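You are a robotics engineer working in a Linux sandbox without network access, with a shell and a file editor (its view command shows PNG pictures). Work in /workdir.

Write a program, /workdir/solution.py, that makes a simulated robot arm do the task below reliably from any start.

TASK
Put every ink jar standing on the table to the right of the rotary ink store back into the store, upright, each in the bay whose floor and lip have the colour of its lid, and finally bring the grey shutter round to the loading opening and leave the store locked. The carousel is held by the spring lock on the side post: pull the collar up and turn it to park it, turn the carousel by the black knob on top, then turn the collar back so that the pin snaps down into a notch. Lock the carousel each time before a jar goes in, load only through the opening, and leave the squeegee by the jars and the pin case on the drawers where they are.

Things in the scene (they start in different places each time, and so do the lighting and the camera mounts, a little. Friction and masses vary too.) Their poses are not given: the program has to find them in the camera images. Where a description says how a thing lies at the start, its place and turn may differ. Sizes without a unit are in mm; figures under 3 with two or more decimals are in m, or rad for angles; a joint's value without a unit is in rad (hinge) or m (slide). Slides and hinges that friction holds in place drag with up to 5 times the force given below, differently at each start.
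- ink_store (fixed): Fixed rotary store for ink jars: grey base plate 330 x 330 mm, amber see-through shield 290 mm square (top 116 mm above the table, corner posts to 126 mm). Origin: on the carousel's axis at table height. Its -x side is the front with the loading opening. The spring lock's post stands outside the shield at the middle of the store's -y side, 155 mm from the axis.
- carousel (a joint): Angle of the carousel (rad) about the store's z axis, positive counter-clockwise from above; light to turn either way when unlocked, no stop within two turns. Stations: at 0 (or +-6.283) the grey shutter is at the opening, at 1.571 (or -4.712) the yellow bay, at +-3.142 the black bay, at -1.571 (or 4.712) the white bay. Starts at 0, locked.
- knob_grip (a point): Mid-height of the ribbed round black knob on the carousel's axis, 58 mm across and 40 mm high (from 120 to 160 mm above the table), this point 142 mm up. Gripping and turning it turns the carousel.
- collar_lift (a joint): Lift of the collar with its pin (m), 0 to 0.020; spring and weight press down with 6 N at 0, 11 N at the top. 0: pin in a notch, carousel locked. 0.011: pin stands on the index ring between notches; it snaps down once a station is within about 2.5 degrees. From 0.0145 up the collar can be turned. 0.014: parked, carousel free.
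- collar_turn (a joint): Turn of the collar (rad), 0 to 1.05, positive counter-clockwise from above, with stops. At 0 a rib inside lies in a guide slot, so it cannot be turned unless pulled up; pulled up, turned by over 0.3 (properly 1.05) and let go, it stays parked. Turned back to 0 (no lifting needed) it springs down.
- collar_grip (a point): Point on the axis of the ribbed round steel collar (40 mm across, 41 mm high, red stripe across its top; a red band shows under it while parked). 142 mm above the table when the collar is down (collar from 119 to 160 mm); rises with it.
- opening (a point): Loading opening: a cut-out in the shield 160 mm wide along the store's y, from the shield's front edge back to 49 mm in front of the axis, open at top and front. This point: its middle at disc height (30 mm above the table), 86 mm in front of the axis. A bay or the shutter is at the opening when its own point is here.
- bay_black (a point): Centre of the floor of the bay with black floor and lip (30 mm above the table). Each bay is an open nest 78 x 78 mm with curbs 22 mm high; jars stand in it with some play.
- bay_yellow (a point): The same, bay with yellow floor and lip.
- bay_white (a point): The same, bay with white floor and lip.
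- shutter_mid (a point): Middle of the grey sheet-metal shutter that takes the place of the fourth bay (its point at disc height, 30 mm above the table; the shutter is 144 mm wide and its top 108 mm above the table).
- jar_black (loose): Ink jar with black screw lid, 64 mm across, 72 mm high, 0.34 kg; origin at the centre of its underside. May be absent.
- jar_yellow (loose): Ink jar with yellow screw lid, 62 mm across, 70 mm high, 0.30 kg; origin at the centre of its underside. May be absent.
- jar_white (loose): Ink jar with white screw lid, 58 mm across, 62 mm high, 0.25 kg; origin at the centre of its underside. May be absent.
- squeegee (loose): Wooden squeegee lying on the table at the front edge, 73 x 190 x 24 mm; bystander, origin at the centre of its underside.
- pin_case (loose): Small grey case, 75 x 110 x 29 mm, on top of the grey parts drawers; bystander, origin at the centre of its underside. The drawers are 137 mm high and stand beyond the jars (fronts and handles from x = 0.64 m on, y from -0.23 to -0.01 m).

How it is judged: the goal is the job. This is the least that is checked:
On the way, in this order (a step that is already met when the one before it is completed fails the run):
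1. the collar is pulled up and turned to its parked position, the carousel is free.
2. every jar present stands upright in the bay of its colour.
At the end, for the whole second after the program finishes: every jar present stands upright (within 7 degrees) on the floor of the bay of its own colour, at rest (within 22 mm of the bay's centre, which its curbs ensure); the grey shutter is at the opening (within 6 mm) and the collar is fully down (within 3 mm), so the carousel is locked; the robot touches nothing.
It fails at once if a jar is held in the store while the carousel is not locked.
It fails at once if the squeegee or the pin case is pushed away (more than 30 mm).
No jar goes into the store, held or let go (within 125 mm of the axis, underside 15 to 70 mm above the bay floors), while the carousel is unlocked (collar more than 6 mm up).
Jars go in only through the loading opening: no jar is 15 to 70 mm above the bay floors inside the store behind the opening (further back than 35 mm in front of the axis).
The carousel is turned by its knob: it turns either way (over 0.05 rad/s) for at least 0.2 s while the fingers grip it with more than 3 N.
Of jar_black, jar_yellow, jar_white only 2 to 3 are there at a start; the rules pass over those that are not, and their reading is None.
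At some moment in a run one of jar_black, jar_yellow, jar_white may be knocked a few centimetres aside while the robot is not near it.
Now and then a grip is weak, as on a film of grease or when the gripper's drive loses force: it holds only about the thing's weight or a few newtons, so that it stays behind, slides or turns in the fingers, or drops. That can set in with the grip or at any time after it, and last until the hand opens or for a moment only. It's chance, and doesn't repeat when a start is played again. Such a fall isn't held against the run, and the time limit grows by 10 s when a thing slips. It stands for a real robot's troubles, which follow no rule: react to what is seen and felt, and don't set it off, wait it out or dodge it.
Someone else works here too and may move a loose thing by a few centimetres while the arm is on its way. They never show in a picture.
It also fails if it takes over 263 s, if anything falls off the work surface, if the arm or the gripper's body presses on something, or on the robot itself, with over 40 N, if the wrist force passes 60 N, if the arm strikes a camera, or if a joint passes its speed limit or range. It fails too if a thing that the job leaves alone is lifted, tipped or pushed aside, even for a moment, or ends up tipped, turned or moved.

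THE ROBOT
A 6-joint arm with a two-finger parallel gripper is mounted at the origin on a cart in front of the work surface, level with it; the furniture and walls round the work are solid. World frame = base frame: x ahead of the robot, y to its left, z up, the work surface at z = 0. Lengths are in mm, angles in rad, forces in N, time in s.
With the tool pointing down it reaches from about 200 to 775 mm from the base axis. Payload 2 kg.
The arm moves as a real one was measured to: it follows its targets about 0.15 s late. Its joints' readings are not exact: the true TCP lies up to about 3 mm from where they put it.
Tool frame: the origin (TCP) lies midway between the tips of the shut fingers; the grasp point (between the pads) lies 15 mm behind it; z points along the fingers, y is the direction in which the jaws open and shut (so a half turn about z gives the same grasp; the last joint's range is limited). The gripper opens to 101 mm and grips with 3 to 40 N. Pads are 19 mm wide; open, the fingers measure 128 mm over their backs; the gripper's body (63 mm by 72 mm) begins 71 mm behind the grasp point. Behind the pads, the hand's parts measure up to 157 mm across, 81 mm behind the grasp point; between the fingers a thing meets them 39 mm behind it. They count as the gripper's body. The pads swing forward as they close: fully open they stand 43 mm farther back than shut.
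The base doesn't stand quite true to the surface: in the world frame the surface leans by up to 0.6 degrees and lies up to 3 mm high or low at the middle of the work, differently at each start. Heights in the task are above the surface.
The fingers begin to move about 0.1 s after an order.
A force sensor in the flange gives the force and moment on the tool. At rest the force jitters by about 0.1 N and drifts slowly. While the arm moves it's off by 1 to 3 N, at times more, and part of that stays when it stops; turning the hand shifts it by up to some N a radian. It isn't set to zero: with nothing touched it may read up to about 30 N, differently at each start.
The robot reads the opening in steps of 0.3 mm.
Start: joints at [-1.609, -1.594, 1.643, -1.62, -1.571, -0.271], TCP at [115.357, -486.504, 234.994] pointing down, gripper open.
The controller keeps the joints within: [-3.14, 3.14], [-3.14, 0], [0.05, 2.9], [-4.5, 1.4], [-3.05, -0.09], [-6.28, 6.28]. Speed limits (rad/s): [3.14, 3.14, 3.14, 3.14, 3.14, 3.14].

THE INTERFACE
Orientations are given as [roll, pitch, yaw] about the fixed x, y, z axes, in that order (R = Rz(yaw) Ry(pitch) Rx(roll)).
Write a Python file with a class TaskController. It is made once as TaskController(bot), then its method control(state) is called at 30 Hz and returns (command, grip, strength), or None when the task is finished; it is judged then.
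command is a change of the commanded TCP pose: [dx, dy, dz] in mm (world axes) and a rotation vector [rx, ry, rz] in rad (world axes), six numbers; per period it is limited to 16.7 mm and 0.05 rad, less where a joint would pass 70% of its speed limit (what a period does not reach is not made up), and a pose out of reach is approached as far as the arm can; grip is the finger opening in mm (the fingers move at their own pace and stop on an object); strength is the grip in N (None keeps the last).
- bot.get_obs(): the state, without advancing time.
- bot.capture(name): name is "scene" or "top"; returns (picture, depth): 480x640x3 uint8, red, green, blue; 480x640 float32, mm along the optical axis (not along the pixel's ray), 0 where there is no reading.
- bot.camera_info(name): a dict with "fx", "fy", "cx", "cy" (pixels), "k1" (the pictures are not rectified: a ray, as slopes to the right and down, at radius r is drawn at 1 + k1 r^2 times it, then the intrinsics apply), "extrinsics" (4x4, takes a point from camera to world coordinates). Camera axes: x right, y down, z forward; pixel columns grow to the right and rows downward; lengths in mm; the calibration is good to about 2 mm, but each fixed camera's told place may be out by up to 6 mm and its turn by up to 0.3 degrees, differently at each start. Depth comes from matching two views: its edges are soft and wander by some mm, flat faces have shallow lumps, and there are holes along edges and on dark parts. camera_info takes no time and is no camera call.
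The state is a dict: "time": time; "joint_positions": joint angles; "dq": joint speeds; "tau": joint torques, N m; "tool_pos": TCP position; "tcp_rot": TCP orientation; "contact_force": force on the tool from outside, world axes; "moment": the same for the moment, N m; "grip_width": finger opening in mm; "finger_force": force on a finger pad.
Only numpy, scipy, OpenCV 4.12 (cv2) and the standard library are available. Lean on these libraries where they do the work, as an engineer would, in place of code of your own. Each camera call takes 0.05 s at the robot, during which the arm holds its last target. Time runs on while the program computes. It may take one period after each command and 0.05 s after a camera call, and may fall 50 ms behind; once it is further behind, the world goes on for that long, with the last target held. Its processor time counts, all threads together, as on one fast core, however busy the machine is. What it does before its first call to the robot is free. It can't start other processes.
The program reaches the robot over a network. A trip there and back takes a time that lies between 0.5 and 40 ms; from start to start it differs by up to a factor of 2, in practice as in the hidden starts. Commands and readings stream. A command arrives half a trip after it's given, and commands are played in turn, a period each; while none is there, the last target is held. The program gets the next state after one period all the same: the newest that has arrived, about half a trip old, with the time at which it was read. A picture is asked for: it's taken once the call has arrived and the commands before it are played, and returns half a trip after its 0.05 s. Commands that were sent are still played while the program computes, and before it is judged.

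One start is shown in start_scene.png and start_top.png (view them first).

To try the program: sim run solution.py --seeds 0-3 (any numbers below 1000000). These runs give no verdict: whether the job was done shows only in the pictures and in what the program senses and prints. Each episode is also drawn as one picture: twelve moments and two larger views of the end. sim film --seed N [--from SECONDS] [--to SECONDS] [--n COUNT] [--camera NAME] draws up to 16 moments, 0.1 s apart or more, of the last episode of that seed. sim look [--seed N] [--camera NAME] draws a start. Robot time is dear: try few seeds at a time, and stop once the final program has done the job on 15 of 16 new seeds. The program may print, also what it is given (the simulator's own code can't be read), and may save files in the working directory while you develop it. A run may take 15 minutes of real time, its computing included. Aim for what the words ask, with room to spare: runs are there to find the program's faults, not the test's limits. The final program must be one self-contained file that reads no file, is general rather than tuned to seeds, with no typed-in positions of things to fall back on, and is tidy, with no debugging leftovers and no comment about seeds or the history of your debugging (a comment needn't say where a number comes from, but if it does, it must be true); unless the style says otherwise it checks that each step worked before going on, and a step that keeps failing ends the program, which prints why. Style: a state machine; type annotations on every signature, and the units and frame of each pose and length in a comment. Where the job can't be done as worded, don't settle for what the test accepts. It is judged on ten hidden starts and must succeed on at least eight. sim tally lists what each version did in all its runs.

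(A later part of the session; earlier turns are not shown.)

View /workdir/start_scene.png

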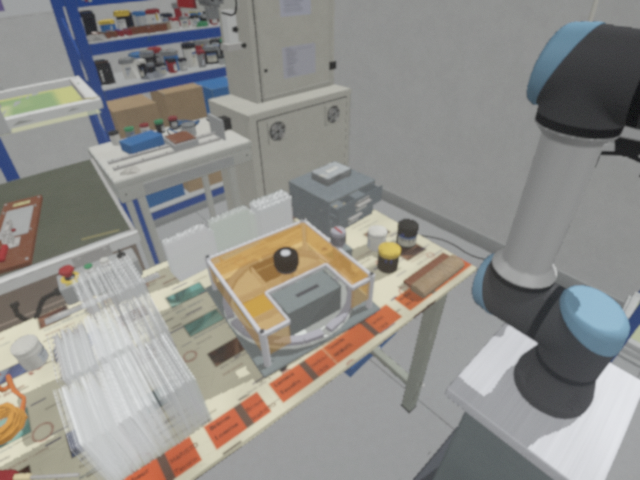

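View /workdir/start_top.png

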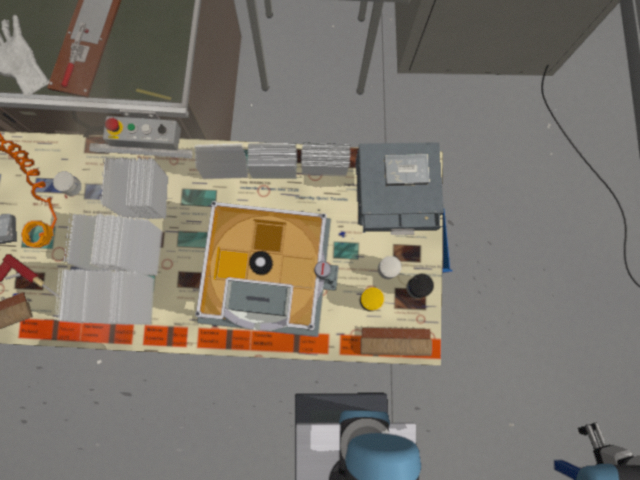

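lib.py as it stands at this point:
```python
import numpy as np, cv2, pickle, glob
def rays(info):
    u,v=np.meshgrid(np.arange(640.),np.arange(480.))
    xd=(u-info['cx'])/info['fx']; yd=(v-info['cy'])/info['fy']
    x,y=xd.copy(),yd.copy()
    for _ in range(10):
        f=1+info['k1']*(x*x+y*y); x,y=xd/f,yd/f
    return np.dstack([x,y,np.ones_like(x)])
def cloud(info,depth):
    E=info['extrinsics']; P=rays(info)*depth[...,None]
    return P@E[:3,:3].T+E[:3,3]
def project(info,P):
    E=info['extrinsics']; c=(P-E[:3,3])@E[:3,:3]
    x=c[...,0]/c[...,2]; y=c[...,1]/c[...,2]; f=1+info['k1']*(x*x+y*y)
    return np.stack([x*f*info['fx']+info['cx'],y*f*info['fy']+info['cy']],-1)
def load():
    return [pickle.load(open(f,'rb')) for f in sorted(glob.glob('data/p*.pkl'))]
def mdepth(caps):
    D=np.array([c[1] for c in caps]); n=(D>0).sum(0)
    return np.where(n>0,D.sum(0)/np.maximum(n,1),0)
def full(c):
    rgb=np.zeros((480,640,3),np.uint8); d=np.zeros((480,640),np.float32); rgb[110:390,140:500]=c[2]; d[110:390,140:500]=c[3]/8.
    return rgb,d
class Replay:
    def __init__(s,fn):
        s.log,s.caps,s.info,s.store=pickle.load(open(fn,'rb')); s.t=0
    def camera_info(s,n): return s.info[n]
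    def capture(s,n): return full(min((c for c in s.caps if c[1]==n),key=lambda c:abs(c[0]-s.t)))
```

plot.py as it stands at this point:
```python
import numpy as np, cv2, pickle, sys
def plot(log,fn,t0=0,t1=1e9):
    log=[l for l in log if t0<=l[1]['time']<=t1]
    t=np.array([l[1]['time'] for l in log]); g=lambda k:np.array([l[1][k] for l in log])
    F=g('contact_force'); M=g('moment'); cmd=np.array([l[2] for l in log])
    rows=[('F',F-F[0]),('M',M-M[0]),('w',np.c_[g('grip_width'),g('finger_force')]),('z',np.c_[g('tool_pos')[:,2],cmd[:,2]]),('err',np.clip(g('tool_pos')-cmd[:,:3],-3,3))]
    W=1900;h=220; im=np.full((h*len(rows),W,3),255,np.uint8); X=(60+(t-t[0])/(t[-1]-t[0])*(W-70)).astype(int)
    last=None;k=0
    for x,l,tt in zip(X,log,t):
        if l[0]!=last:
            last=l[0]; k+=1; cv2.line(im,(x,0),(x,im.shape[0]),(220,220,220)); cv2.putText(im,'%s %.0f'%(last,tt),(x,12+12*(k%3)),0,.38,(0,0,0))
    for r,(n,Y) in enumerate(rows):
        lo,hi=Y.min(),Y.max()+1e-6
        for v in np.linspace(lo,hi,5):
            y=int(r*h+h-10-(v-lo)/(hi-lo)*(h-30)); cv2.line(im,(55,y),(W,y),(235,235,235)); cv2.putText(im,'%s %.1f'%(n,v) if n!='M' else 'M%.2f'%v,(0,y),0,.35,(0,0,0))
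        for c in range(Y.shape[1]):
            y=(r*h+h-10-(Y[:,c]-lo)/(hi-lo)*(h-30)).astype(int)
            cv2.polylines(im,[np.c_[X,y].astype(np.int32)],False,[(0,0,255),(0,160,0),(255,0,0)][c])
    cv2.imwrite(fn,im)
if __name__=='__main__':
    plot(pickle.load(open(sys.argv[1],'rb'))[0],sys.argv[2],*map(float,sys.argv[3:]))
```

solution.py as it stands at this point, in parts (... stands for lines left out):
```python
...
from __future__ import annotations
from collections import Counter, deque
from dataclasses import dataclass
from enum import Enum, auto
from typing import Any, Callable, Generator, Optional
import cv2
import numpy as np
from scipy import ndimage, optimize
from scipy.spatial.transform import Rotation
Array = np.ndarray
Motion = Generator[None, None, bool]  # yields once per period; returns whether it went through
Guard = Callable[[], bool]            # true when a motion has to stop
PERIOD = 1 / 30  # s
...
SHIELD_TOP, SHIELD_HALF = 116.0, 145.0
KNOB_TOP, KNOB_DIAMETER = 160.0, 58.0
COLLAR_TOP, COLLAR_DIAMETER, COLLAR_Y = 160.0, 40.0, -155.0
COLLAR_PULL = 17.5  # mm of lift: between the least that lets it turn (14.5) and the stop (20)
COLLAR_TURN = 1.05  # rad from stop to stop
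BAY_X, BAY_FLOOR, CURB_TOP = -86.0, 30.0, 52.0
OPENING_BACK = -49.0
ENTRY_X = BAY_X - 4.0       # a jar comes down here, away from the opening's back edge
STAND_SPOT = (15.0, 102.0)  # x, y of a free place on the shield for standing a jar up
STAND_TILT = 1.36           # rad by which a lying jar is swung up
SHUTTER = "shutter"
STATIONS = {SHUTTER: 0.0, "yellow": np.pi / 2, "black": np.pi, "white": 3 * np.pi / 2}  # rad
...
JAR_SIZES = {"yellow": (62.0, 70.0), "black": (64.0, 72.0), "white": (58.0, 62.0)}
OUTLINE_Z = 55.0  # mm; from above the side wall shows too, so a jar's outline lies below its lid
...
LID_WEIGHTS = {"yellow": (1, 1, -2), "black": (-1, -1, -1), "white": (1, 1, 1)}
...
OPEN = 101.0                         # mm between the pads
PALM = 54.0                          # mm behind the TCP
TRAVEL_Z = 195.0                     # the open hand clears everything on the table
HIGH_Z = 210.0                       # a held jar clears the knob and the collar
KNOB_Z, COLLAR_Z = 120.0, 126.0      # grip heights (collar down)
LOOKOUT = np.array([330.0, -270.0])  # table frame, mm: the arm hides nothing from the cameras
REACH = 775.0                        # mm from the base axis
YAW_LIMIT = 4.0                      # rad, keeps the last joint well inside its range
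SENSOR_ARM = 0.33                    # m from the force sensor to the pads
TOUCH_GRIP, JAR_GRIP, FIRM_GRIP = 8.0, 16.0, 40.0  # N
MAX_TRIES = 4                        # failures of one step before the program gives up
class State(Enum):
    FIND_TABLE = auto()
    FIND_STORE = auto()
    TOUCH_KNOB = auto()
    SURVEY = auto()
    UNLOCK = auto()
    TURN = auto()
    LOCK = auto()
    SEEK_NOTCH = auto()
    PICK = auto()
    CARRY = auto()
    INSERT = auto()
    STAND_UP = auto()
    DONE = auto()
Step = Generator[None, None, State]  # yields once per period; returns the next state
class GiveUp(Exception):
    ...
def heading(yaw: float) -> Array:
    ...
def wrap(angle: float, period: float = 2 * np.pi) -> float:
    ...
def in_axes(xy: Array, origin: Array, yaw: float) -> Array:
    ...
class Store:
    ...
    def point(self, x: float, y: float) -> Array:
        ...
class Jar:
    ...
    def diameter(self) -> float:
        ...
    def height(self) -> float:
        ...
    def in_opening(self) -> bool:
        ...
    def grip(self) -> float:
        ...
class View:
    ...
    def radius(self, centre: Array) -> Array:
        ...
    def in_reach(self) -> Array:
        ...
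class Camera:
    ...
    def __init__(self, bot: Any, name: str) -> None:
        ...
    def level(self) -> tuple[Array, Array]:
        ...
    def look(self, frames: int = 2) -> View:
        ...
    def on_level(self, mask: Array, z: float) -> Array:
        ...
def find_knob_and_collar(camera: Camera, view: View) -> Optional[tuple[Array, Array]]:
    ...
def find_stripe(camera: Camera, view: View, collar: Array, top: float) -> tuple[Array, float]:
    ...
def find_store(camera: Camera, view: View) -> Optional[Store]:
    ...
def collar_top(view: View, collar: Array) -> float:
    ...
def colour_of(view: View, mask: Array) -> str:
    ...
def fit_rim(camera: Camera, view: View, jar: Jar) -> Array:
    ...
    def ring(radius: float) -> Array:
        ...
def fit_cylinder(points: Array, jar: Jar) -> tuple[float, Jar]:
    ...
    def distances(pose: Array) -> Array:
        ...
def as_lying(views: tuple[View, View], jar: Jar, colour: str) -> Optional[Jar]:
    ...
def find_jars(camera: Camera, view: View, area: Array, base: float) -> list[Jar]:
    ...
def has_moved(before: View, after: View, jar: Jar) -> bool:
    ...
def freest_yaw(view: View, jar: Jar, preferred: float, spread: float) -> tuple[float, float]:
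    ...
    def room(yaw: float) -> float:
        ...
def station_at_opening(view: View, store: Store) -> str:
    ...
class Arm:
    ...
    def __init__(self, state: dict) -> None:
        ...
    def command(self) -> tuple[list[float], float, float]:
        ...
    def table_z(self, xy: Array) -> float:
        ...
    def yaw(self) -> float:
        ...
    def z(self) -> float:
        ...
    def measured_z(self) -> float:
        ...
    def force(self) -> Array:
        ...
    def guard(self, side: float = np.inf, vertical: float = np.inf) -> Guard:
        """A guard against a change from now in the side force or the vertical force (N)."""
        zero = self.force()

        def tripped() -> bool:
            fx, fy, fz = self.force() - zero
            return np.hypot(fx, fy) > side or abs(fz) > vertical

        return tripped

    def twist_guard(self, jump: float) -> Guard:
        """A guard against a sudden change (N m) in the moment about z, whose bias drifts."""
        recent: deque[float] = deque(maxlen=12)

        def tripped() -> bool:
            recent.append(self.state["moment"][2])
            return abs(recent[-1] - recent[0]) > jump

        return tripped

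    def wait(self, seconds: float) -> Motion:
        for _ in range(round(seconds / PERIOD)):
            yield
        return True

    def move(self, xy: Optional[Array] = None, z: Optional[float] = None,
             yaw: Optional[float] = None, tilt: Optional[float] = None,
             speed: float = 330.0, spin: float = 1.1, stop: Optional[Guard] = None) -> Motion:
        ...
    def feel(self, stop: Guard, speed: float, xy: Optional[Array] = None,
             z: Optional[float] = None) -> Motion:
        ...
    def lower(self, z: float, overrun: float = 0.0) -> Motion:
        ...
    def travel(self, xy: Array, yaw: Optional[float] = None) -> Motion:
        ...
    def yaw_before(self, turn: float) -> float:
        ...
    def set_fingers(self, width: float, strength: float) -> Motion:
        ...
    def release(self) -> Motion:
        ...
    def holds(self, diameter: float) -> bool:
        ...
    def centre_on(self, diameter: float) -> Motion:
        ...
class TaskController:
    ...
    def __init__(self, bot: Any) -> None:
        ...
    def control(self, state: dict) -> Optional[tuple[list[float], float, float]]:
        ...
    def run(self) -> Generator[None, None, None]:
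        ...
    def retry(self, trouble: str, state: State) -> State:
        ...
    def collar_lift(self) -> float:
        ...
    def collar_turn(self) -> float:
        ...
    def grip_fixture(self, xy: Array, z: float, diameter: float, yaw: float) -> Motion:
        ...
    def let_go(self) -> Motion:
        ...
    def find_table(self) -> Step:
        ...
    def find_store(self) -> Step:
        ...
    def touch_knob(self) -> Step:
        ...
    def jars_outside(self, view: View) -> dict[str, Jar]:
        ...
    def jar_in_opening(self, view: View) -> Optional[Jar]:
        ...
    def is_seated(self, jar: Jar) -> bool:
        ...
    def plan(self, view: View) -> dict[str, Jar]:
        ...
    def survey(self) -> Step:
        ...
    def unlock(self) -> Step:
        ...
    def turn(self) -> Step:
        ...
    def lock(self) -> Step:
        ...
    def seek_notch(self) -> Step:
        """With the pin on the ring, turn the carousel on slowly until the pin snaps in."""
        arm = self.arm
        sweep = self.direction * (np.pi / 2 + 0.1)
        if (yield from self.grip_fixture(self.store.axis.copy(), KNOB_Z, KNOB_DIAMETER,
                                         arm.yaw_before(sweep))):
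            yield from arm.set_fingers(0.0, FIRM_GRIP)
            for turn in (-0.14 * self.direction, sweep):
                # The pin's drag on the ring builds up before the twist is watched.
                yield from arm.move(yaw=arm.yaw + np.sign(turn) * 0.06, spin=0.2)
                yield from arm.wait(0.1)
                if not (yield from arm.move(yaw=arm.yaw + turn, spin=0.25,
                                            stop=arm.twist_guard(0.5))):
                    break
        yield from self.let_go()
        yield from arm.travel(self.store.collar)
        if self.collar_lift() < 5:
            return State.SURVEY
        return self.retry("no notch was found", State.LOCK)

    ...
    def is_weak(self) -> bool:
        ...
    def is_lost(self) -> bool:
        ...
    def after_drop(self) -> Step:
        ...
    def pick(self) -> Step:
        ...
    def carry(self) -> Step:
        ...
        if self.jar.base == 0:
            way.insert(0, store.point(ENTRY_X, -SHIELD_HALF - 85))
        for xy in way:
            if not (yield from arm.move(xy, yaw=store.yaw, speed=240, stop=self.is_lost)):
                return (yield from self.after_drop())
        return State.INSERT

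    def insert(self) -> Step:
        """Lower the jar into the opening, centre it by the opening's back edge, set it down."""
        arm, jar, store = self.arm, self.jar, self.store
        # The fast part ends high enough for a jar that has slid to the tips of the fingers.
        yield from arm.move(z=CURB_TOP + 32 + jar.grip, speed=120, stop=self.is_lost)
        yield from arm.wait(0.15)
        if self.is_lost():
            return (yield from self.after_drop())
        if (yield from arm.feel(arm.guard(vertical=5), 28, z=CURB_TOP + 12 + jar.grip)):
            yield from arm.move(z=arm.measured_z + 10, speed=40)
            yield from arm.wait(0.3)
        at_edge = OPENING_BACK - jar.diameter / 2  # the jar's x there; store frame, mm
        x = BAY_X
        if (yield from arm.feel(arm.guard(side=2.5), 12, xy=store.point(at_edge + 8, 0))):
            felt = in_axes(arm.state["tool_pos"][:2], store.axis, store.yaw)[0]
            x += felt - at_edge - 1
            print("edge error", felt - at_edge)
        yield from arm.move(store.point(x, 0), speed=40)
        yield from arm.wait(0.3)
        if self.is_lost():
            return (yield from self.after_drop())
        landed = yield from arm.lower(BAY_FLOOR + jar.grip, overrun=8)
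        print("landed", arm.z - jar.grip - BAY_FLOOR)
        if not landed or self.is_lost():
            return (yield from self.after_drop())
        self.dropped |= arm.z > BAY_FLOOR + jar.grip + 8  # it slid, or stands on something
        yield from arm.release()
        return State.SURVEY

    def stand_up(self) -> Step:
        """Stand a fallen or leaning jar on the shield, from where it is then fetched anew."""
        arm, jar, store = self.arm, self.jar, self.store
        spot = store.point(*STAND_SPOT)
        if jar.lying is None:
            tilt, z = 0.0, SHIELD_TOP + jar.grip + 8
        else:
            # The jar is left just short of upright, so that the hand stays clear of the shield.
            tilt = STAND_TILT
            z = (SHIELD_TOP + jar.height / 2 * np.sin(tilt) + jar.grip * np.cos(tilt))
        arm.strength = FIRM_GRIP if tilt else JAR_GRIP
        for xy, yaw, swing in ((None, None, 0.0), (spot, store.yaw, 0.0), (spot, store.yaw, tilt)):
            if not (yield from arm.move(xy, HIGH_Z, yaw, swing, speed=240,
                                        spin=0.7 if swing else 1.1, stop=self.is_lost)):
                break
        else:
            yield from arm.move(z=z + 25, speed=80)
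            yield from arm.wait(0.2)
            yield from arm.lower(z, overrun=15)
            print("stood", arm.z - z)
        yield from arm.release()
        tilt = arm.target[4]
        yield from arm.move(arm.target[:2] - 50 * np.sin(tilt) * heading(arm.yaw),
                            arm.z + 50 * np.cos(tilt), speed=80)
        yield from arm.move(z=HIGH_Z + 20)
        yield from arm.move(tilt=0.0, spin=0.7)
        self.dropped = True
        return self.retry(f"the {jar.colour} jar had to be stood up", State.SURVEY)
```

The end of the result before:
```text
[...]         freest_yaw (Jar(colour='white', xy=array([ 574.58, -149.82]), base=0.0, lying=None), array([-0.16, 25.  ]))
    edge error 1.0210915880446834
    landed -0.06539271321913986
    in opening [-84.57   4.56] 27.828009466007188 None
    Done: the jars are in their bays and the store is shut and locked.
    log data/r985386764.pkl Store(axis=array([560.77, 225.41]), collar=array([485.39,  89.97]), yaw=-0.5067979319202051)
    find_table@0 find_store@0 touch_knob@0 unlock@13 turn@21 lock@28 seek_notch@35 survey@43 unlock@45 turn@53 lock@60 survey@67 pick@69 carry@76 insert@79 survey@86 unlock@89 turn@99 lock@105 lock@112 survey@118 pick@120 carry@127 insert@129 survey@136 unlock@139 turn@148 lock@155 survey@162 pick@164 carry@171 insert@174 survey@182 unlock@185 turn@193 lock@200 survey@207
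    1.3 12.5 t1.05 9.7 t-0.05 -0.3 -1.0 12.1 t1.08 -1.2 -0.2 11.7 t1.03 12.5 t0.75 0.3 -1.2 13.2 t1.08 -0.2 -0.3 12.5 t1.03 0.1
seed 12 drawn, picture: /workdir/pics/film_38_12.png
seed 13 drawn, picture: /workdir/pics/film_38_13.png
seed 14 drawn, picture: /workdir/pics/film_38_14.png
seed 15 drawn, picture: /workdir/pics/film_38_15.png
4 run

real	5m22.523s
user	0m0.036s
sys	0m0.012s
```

```bash
cd /workdir; python3 - <<'E'
from lib import *
for f,rs in(('data/r985164760.pkl',((46,51),(61,66),(75.5,81))),('data/r985103680.pkl',((92,100),(110,115))),('data/r985386764.pkl',((38,42),))):
    b=Replay(f)
    for a,z in rs:
        L=[l for l in b.log if a<l[1]['time']<z and l[1]['finger_force']>20]
        y=np.unwrap([l[1]['tcp_rot'][2] for l in L]); print(f,a,' '.join('%.2f:%.1f'%(yy-y[0],l[1]['moment'][2]-L[0][1]['moment'][2]) for yy,l in list(zip(y,L))[::3]))
E
python3 plot.py data/r985386764.pkl o2.png 71 87
```

View /workdir/o2.png

```text
data/r985164760.pkl 46 0.00:0.0 -0.00:-0.0 -0.00:0.0 -0.00:0.4 -0.01:1.2 -0.02:1.2 -0.03:1.1 -0.05:1.1 -0.05:1.0 -0.06:0.9 -0.06:1.1 -0.07:1.1 -0.08:1.1 -0.10:1.2 -0.12:1.2 -0.15:1.1 -0.17:1.1 -0.19:1.0 -0.19:0.9 -0.20:0.8 -0.19:-0.1 -0.18:-1.1 -0.17:-1.2 -0.15:-1.1 -0.15:-1.0 -0.14:-1.0 -0.14:-1.0 -0.13:-1.1 -0.12:-1.1 -0.10:-1.1 -0.07:-1.2 -0.05:-1.1 -0.03:-1.2 -0.00:-1.1 0.02:-1.1 0.05:-1.2
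data/r985164760.pkl 61 0.00:0.0 -0.00:-0.0 -0.00:-0.0 -0.00:-0.0 -0.00:0.1 -0.00:0.6 -0.01:1.0 -0.02:0.9 -0.04:0.9 -0.05:1.1 -0.06:1.1 -0.06:1.0 -0.06:1.0 -0.07:1.2 -0.09:1.1 -0.11:1.2 -0.13:1.2 -0.16:1.2 -0.18:1.1 -0.19:1.1 -0.20:0.9 -0.19:0.2 -0.19:-0.7 -0.18:-1.1 -0.16:-1.1 -0.15:-1.1 -0.14:-1.1 -0.14:-1.0 -0.14:-1.0 -0.13:-1.1 -0.11:-1.2 -0.09:-1.2 -0.07:-1.2 -0.04:-1.2 -0.02:-1.4
data/r985164760.pkl 75.5 0.00:0.0 0.00:-0.0 0.00:-0.0 0.00:-0.0 -0.00:0.1 -0.00:0.6 -0.01:1.0 -0.02:1.0 -0.04:1.1 -0.05:1.1 -0.06:1.1 -0.06:1.0 -0.06:1.0 -0.07:1.2 -0.09:1.1 -0.11:1.2 -0.13:1.2 -0.16:1.2 -0.18:1.2 -0.19:1.1 -0.20:0.9 -0.19:0.5 -0.19:-0.6 -0.18:-1.1 -0.16:-1.1 -0.15:-1.0 -0.14:-1.0 -0.14:-1.0 -0.14:-1.0 -0.13:-1.1 -0.11:-1.2 -0.09:-1.2 -0.07:-1.2 -0.04:-1.2 -0.02:-1.6 0.01:-1.3 0.03:-1.3 0.06:-1.2 0.08:-1.3 0.11:-1.3 0.13:-1.4 0.16:-1.3 0.18:-1.3 0.21:-1.4 0.23:-1.3 0.26:-1.4 0.28:-0.7
data/r985103680.pkl 92 0.00:0.0 -0.00:0.0 -0.00:0.0 -0.00:0.0 -0.00:0.1 -0.00:0.8 -0.01:1.0 -0.02:1.1 -0.04:1.0 -0.05:1.0 -0.06:0.9 -0.06:0.9 -0.06:1.0 -0.07:1.0 -0.09:1.0 -0.11:1.1 -0.13:0.9 -0.16:1.1 -0.18:1.1 -0.19:1.0 -0.20:0.8 -0.19:0.3 -0.19:-1.2 -0.18:-1.2 -0.16:-1.1 -0.15:-1.1 -0.14:-1.0 -0.14:-1.0 -0.14:-1.2 -0.13:-1.1 -0.11:-1.2 -0.09:-1.1 -0.07:-1.2 -0.04:-1.1 -0.02:-1.2 0.01:-1.1 0.03:-1.1 0.06:-1.1 0.08:-1.1 0.11:-1.1 0.13:-0.7 0.16:-1.1 0.18:-1.1 0.21:-1.1 0.23:-1.0 0.26:-1.0 0.28:-1.0 0.31:-1.0 0.33:-0.9 0.36:-1.0 0.38:-0.9 0.41:-0.9 0.43:-0.8 0.46:-1.0 0.48:-0.9 0.51:-0.8 0.53:-0.9 0.56:-0.8 0.58:-0.8 0.61:-0.8 0.63:-0.7 0.66:-0.8 0.68:-0.7 0.71:-0.8 0.73:-1.2 0.76:-0.7 0.78:-0.7 0.81:-0.6 0.83:-0.7
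data/r985103680.pkl 110 0.00:0.0 0.00:0.0 0.00:0.0 0.00:0.0 -0.00:0.1 -0.00:0.9 -0.01:1.3 -0.03:1.2 -0.04:1.2 -0.05:1.2 -0.06:1.2 -0.06:1.2 -0.07:1.2 -0.08:1.2 -0.10:1.2 -0.12:1.6 -0.15:1.3 -0.17:1.2 -0.19:1.1 -0.19:1.0 -0.20:0.8 -0.19:-0.3 -0.18:-1.0 -0.17:-1.0 -0.15:-1.0 -0.15:-1.0 -0.14:-1.0 -0.14:-1.0 -0.13:-0.8 -0.12:-1.0 -0.10:-1.0 -0.07:-1.1 -0.05:-1.0 -0.03:-1.0 -0.00:-1.0 0.02:-1.0 0.05:-1.0 0.07:-0.9 0.10:-1.0 0.12:-0.9 0.15:-0.9 0.17:-0.2
data/r985386764.pkl 38 0.00:0.0 0.00:-0.0 0.00:0.0 0.00:0.0 -0.00:0.1 -0.00:0.7 -0.01:0.9 -0.03:0.8 -0.04:0.9 -0.05:0.7 -0.06:0.8 -0.06:0.8 -0.07:0.9 -0.08:0.9 -0.10:0.9 -0.12:0.9 -0.15:0.2
```

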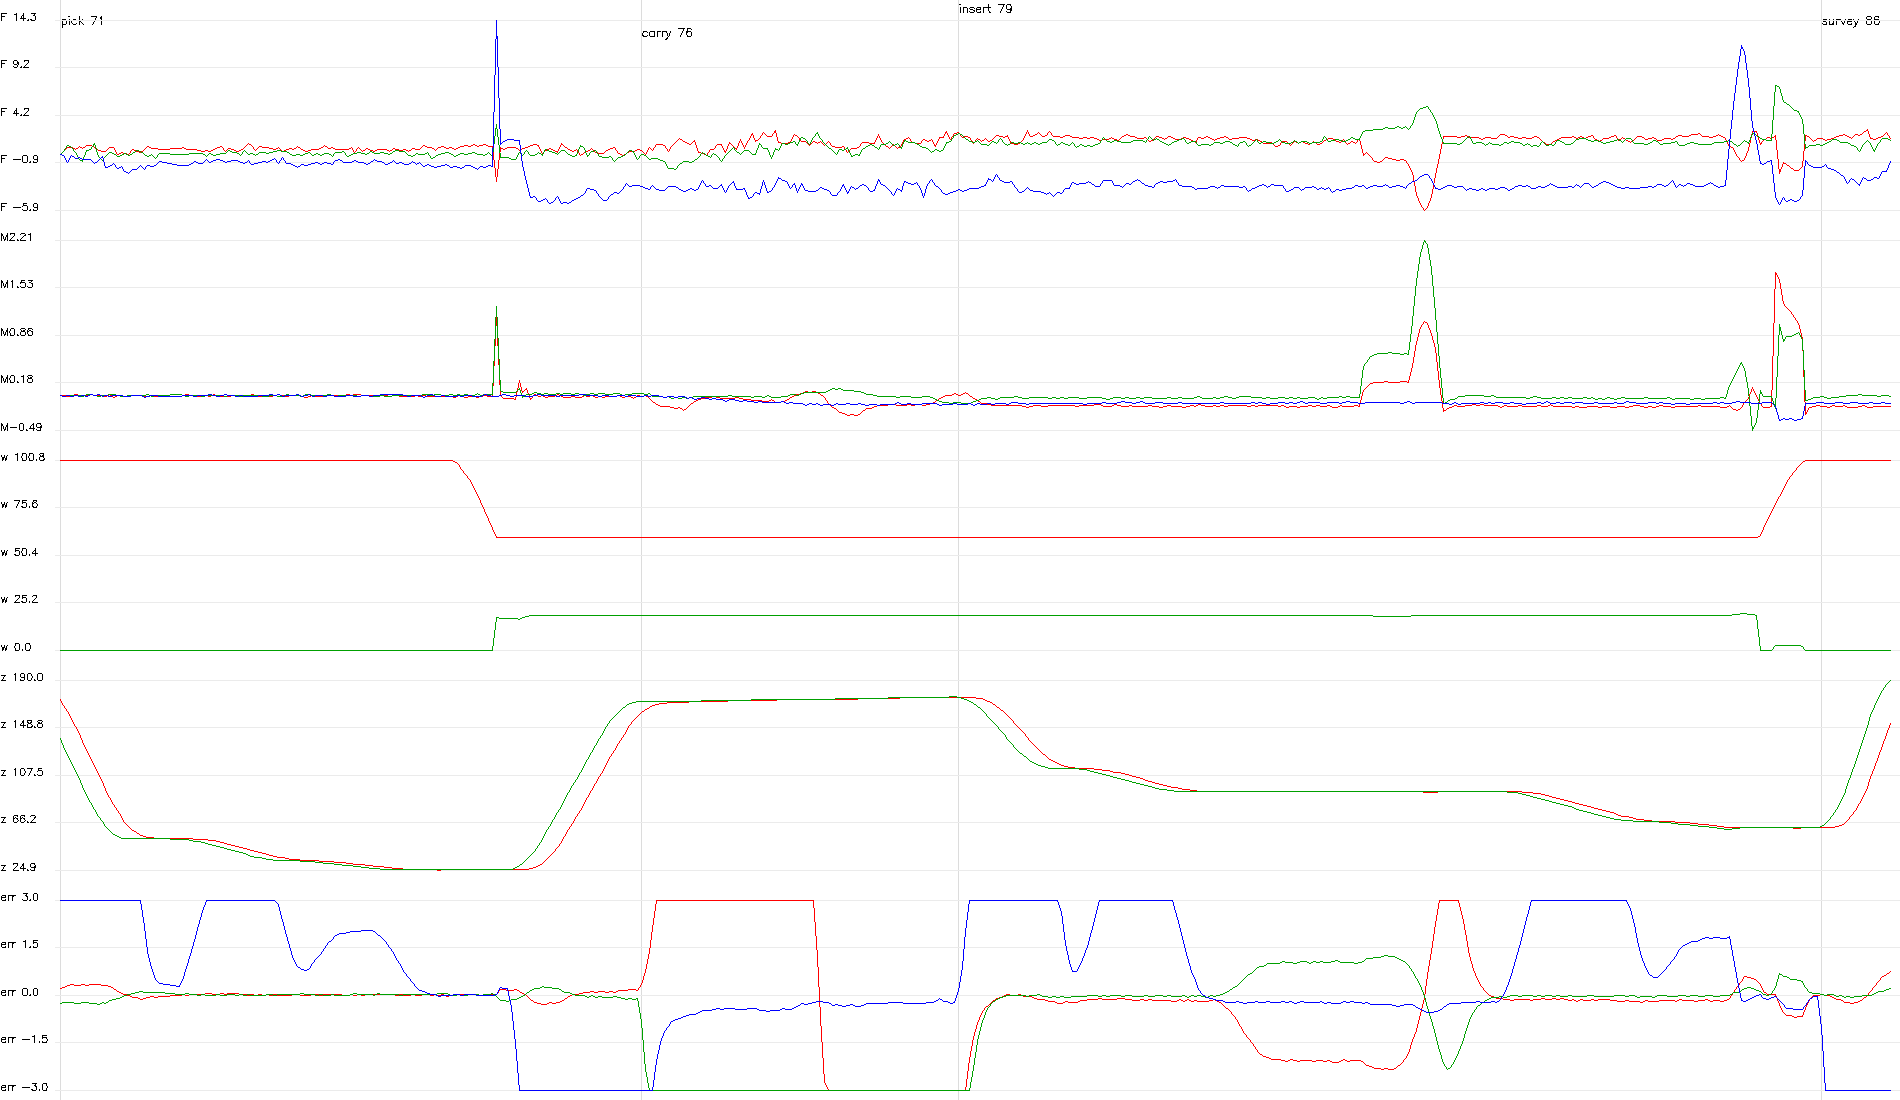

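```bash
cd /workdir; python3 - <<'E'
s=open('solution.py').read()
def rep(a,b):
    global s
    assert s.count(a)==1,a
    s=s.replace(a,b)
def between(a,b,new):
    global s
    i=s.index(a); j=s.index(b,i) if b else len(s)
    s=s[:i]+new+s[j:]
between('''        """A guard against a sudden change''',"        return tripped\n\n    def wait",'''        """A guard against a step (N m) in the moment about z; drift and spikes pass it."""
        recent: deque[float] = deque(maxlen=16)

        def tripped() -> bool:
            recent.append(self.state["moment"][2])
            samples = list(recent)
            return abs(np.median(samples[-5:]) - np.median(samples[:5])) > jump

''')
rep("twist_guard(0.5)","twist_guard(0.6)")
between("    def insert(self)","    def stand_up",'''    def insert(self) -> Step:
        """Lower the jar through the opening and set it down in the bay."""
        arm, jar, store = self.arm, self.jar, self.store
        # The fast part ends high enough for a jar that has slid to the tips of the fingers.
        yield from arm.move(z=CURB_TOP + 32 + jar.grip, speed=120, stop=self.is_lost)
        on_floor = BAY_FLOOR + jar.grip
        for x in (BAY_X - 1, BAY_X + 3):  # a jar stopped by the bay's lip is tried further back
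            yield from arm.move(store.point(x, 0), arm.z + 2, speed=40)
            yield from arm.wait(0.25)
            if self.is_lost() or not (yield from arm.lower(on_floor, overrun=8)):
                return (yield from self.after_drop())
            if arm.z < on_floor + 14:
                break
        print("landed", arm.z - on_floor)
        self.dropped |= arm.z > on_floor + 8
        # Opened fully, a finger could brush the corner of the shutter beside the bay.
        yield from arm.set_fingers(jar.diameter + 16, JAR_GRIP)
        yield from arm.move(z=TRAVEL_Z)
        arm.width = OPEN
        return State.SURVEY

''')
open('solution.py','w').write(s)
E
cat > inj4.py <<'E'

# fault experiment: knob slips; jar gripped high (as if slid); jar mislocated; weak drive
_S={'tag':None}
_g=Jar.grip.fget
def _inject(s,st,r):
    if not hasattr(s,'store'): return r
    key=(s._tag,sum(q.startswith(s._tag+'@') for q in s._seq))
    slips={('turn',1):1.0}
    if key in slips and s.arm.width==0 and s.arm.strength>10:
        if _S['tag']!=key: _S.update(tag=key,y0=s.arm.yaw,w=st['grip_width']); print('SLIP',key)
        if abs(s.arm.yaw-_S['y0'])>=slips[key]: return r[0],_S['w']+3,r[2]
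    if s._tag=='pick' and _S.get('p')!=key:
        _S['p']=key; n=key[1]
        if n==1: s.jar.xy=s.jar.xy+9*heading(s.pick_yaw); print('MISPLACE')
        if n==2: _S['slid']=True
    if s._tag=='pick' and key[1]==2 and _S.get('slid') and s.arm.width>0 and s.arm.z<60 and not _S.get('hi'):
        _S['hi']=True; Jar.grip=property(lambda j:_g(j)+20); print('HIGH GRIP')
    if s._tag=='carry' and _S.get('hi'): Jar.grip=property(_g)
    return r
E
cat solution.py shim.py inj4.py > dev.py; time sim run dev.py --seeds 12-13 | grep -v misfit &
sleep 5; cat solution.py shim.py > dev2.py; sim run dev2.py --seeds 16-17; wait
```

```text
seed 12: ran (137.78 s, 1.23 s of it while the program computed)
  peaks (forces smoothed over 0.04 s; joint_speed as a share of its limit): {'wrist_N': 34.91, 'joint_speed': 0.57}; upsets: ['jar_black knocked at 14.6 s']
  printed:
        find_store Store(axis=array([557.71, 292.53]), collar=array([558.02, 137.62]), yaw=0.002023419673725513)
    SLIP ('turn', 1)
    35.6 s: the pin stands on the index ring
        freest_yaw (Jar(colour='yellow', xy=array([ 532.36, -138.31]), base=0.0, lying=None), array([ 1.05, 25.  ]))
    MISPLACE
    landed -0.15794263926259333
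    in opening [-85.89  -5.3 ] 31.098442520557228 None
        freest_yaw (Jar(colour='black', xy=array([ 506.47, -193.81]), base=0.0, lying=None), array([ 0., 25.]))
    HIGH GRIP
    landed 19.34019119288999
    in opening [-83.05   0.16] 30.680410061348198 None
    Done: the jars are in their bays and the store is shut and locked.
    log data/r881347984.pkl Store(axis=array([555.28, 288.59]), collar=array([556.21, 134.05]), yaw=0.002023419673725513)
    find_table@0 find_store@0 touch_knob@1 unlock@13 turn@22 lock@28 seek_notch@36 survey@47 pick@49 carry@56 insert@59 survey@64 unlock@67 turn@76 lock@82 survey@89 pick@92 carry@98 insert@101 survey@106 unlock@109 turn@118 lock@126 survey@134
    -0.4 12.9 t1.04 10.0 t-0.06 -0.8 -0.9 12.8 t1.07 0.3 0.3 12.7 t1.03 -0.2
seed 13: ran (178.62 s, 1.88 s of it while the program computed)
  peaks (forces smoothed over 0.04 s; joint_speed as a share of its limit): {'wrist_N': 35.94, 'joint_speed': 0.48}; upsets: ['jar_black was moved 32 mm at 3.1 s', 'jar_black knocked at 46.8 s']
  printed:
        find_store Store(axis=array([557.09, 230.06]), collar=array([520.46,  78.92]), yaw=-0.237791003910416)
    SLIP ('turn', 1)
    36.0 s: the pin stands on the index ring
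        freest_yaw (Jar(colour='yellow', xy=array([474.64, -36.73]), base=0.0, lying=None), array([-1.2, 25. ]))
    MISPLACE
    landed -0.0949627075710282
    in opening [-85.9  -5. ] 30.964769627574697 None
        freest_yaw (Jar(colour='black', xy=array([ 452.05, -157.87]), base=0.0, lying=None), array([-0.24, 25.  ]))
    HIGH GRIP
    landed 19.250699972247915
    in opening [-82.75   0.66] 30.373866788989517 None
        freest_yaw (Jar(colour='white', xy=array([ 558.84, -114.29]), base=0.0, lying=None), array([-0.24, 25.  ]))
    landed 0.014086179131709287
    in opening [-84.24   6.47] 29.028099987365977 None
    Done: the jars are in their bays and the store is shut and locked.
    log data/r878723836.pkl Store(axis=array([551.22, 227.53]), collar=array([514.85,  76.66]), yaw=-0.237791003910416)
    find_table@0 find_store@0 touch_knob@1 unlock@14 turn@22 lock@29 seek_notch@36 survey@47 pick@49 carry@58 insert@60 survey@66 unlock@68 turn@77 lock@84 survey@91 pick@93 carry@100 insert@102 survey@107 unlock@110 turn@119 lock@125 survey@132 pick@134 carry@142 insert@144 survey@150 unlock@152 turn@161 lock@168 survey@175
    -0.2 13.5 t0.93 10.9 t-0.07 0.2 -0.3 13.1 t0.99 0.2 0.7 13.2 t1.02 -0.1 0.4 12.8 t1.02 0.0
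seed 12 drawn, picture: /workdir/pics/film_40_12.png
seed 13 drawn, picture: /workdir/pics/film_40_13.png
2 run
seed 16: stopped at 263.01 s: out of time (263.01 s, 2.48 s of it while the program computed)
  peaks (forces smoothed over 0.04 s; joint_speed as a share of its limit): {'wrist_N': 20.77, 'joint_speed': 0.57}; upsets: ['jar_black was moved 20 mm at 3.1 s']
  printed:
        find_store Store(axis=array([549.87, 257.43]), collar=array([593.79, 108.51]), yaw=0.28678541164257304)
        freest_yaw (Jar(colour='yellow', xy=array([ 615.76, -174.31]), base=0.0, lying=None), array([0.2 , 2.64]))
    landed 1.8216524717894202
    in opening [-86.91  -4.58] 30.218320212827848 None
        freest_yaw (Jar(colour='black', xy=array([ 463.51, -214.47]), base=0.0, lying=None), array([ 0.29, 25.  ]))
    landed 0.999954438104254
        freest_yaw (Jar(colour='black', xy=array([542.76, 256.49]), base=116.0, lying=None), array([ 0.29, 25.  ]))
    108.7 s: the black jar wasn't gripped firmly
    in opening [-85.17  -1.47] 31.18358011370742 None
        freest_yaw (Jar(colour='white', xy=array([433.55, -21.18]), base=0.0, lying=None), array([ 0.46, 25.  ]))
    landed 0.32386204104344785
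    in opening [-83.91   3.35] 29.934884439863936 None
    178.4 s: the black jar can't be found
    179.1 s: the black jar can't be found
        freest_yaw (Jar(colour='black', xy=array([543.02, 256.57]), base=116.0, lying=None), array([ 0.29, 25.  ]))
    186.5 s: the black jar wasn't gripped firmly
        freest_yaw (Jar(colour='black', xy=array([542.2 , 256.02]), base=116.0, lying=None), array([ 0.29, 25.  ]))
    196.2 s: the black jar wasn't gripped firmly
    in opening [-85.79  -0.83] 28.78677923345299 None
        freest_yaw (Jar(colour='black', xy=array([542.68, 256.3 ]), base=116.0, lying=None), array([ 0.29, 25.  ]))
    260.5 s: the black jar wasn't gripped firmly
seed 17: ran (129.13 s, 1.47 s of it while the program computed)
  peaks (forces smoothed over 0.04 s; joint_speed as a share of its limit): {'wrist_N': 15.27, 'joint_speed': 0.56}; upsets: ['jar_white knocked at 38.8 s']
  printed:
        find_store Store(axis=array([561.37, 287.48]), collar=array([602.35, 138.24]), yaw=0.26799273678825297)
        freest_yaw (Jar(colour='yellow', xy=array([ 436.68, -199.33]), base=0.0, lying=None), array([ 0.7, 25. ]))
    landed -0.6252087736033332
    in opening [-85.1   -2.35] 27.919321443942522 None
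        freest_yaw (Jar(colour='white', xy=array([417.57, -87.2 ]), base=0.0, lying=None), array([ 0.27, 25.  ]))
    landed -0.6548349718282935
    in opening [-85.07   2.68] 28.001804470869274 None
    Done: the jars are in their bays and the store is shut and locked.
    log data/r635744967.pkl Store(axis=array([565.35, 284.63]), collar=array([606.02, 135.47]), yaw=0.26799273678825297)
    find_table@0 find_store@0 touch_knob@1 unlock@15 turn@23 lock@30 survey@36 pick@39 carry@46 insert@48 survey@54 unlock@56 turn@66 lock@74 survey@81 pick@84 carry@92 insert@94 survey@100 unlock@102 turn@111 lock@118 survey@125
    0.5 14.6 t1.02 0.1 -0.5 14.7 t1.02 -0.3 -1.1 13.6 t1.05 0.5
seed 16 drawn, picture: /workdir/pics/film_42_16.png
seed 17 drawn, picture: /workdir/pics/film_42_17.png
2 run

real	4m50.115s
user	0m0.061s
sys	0m0.012s
```

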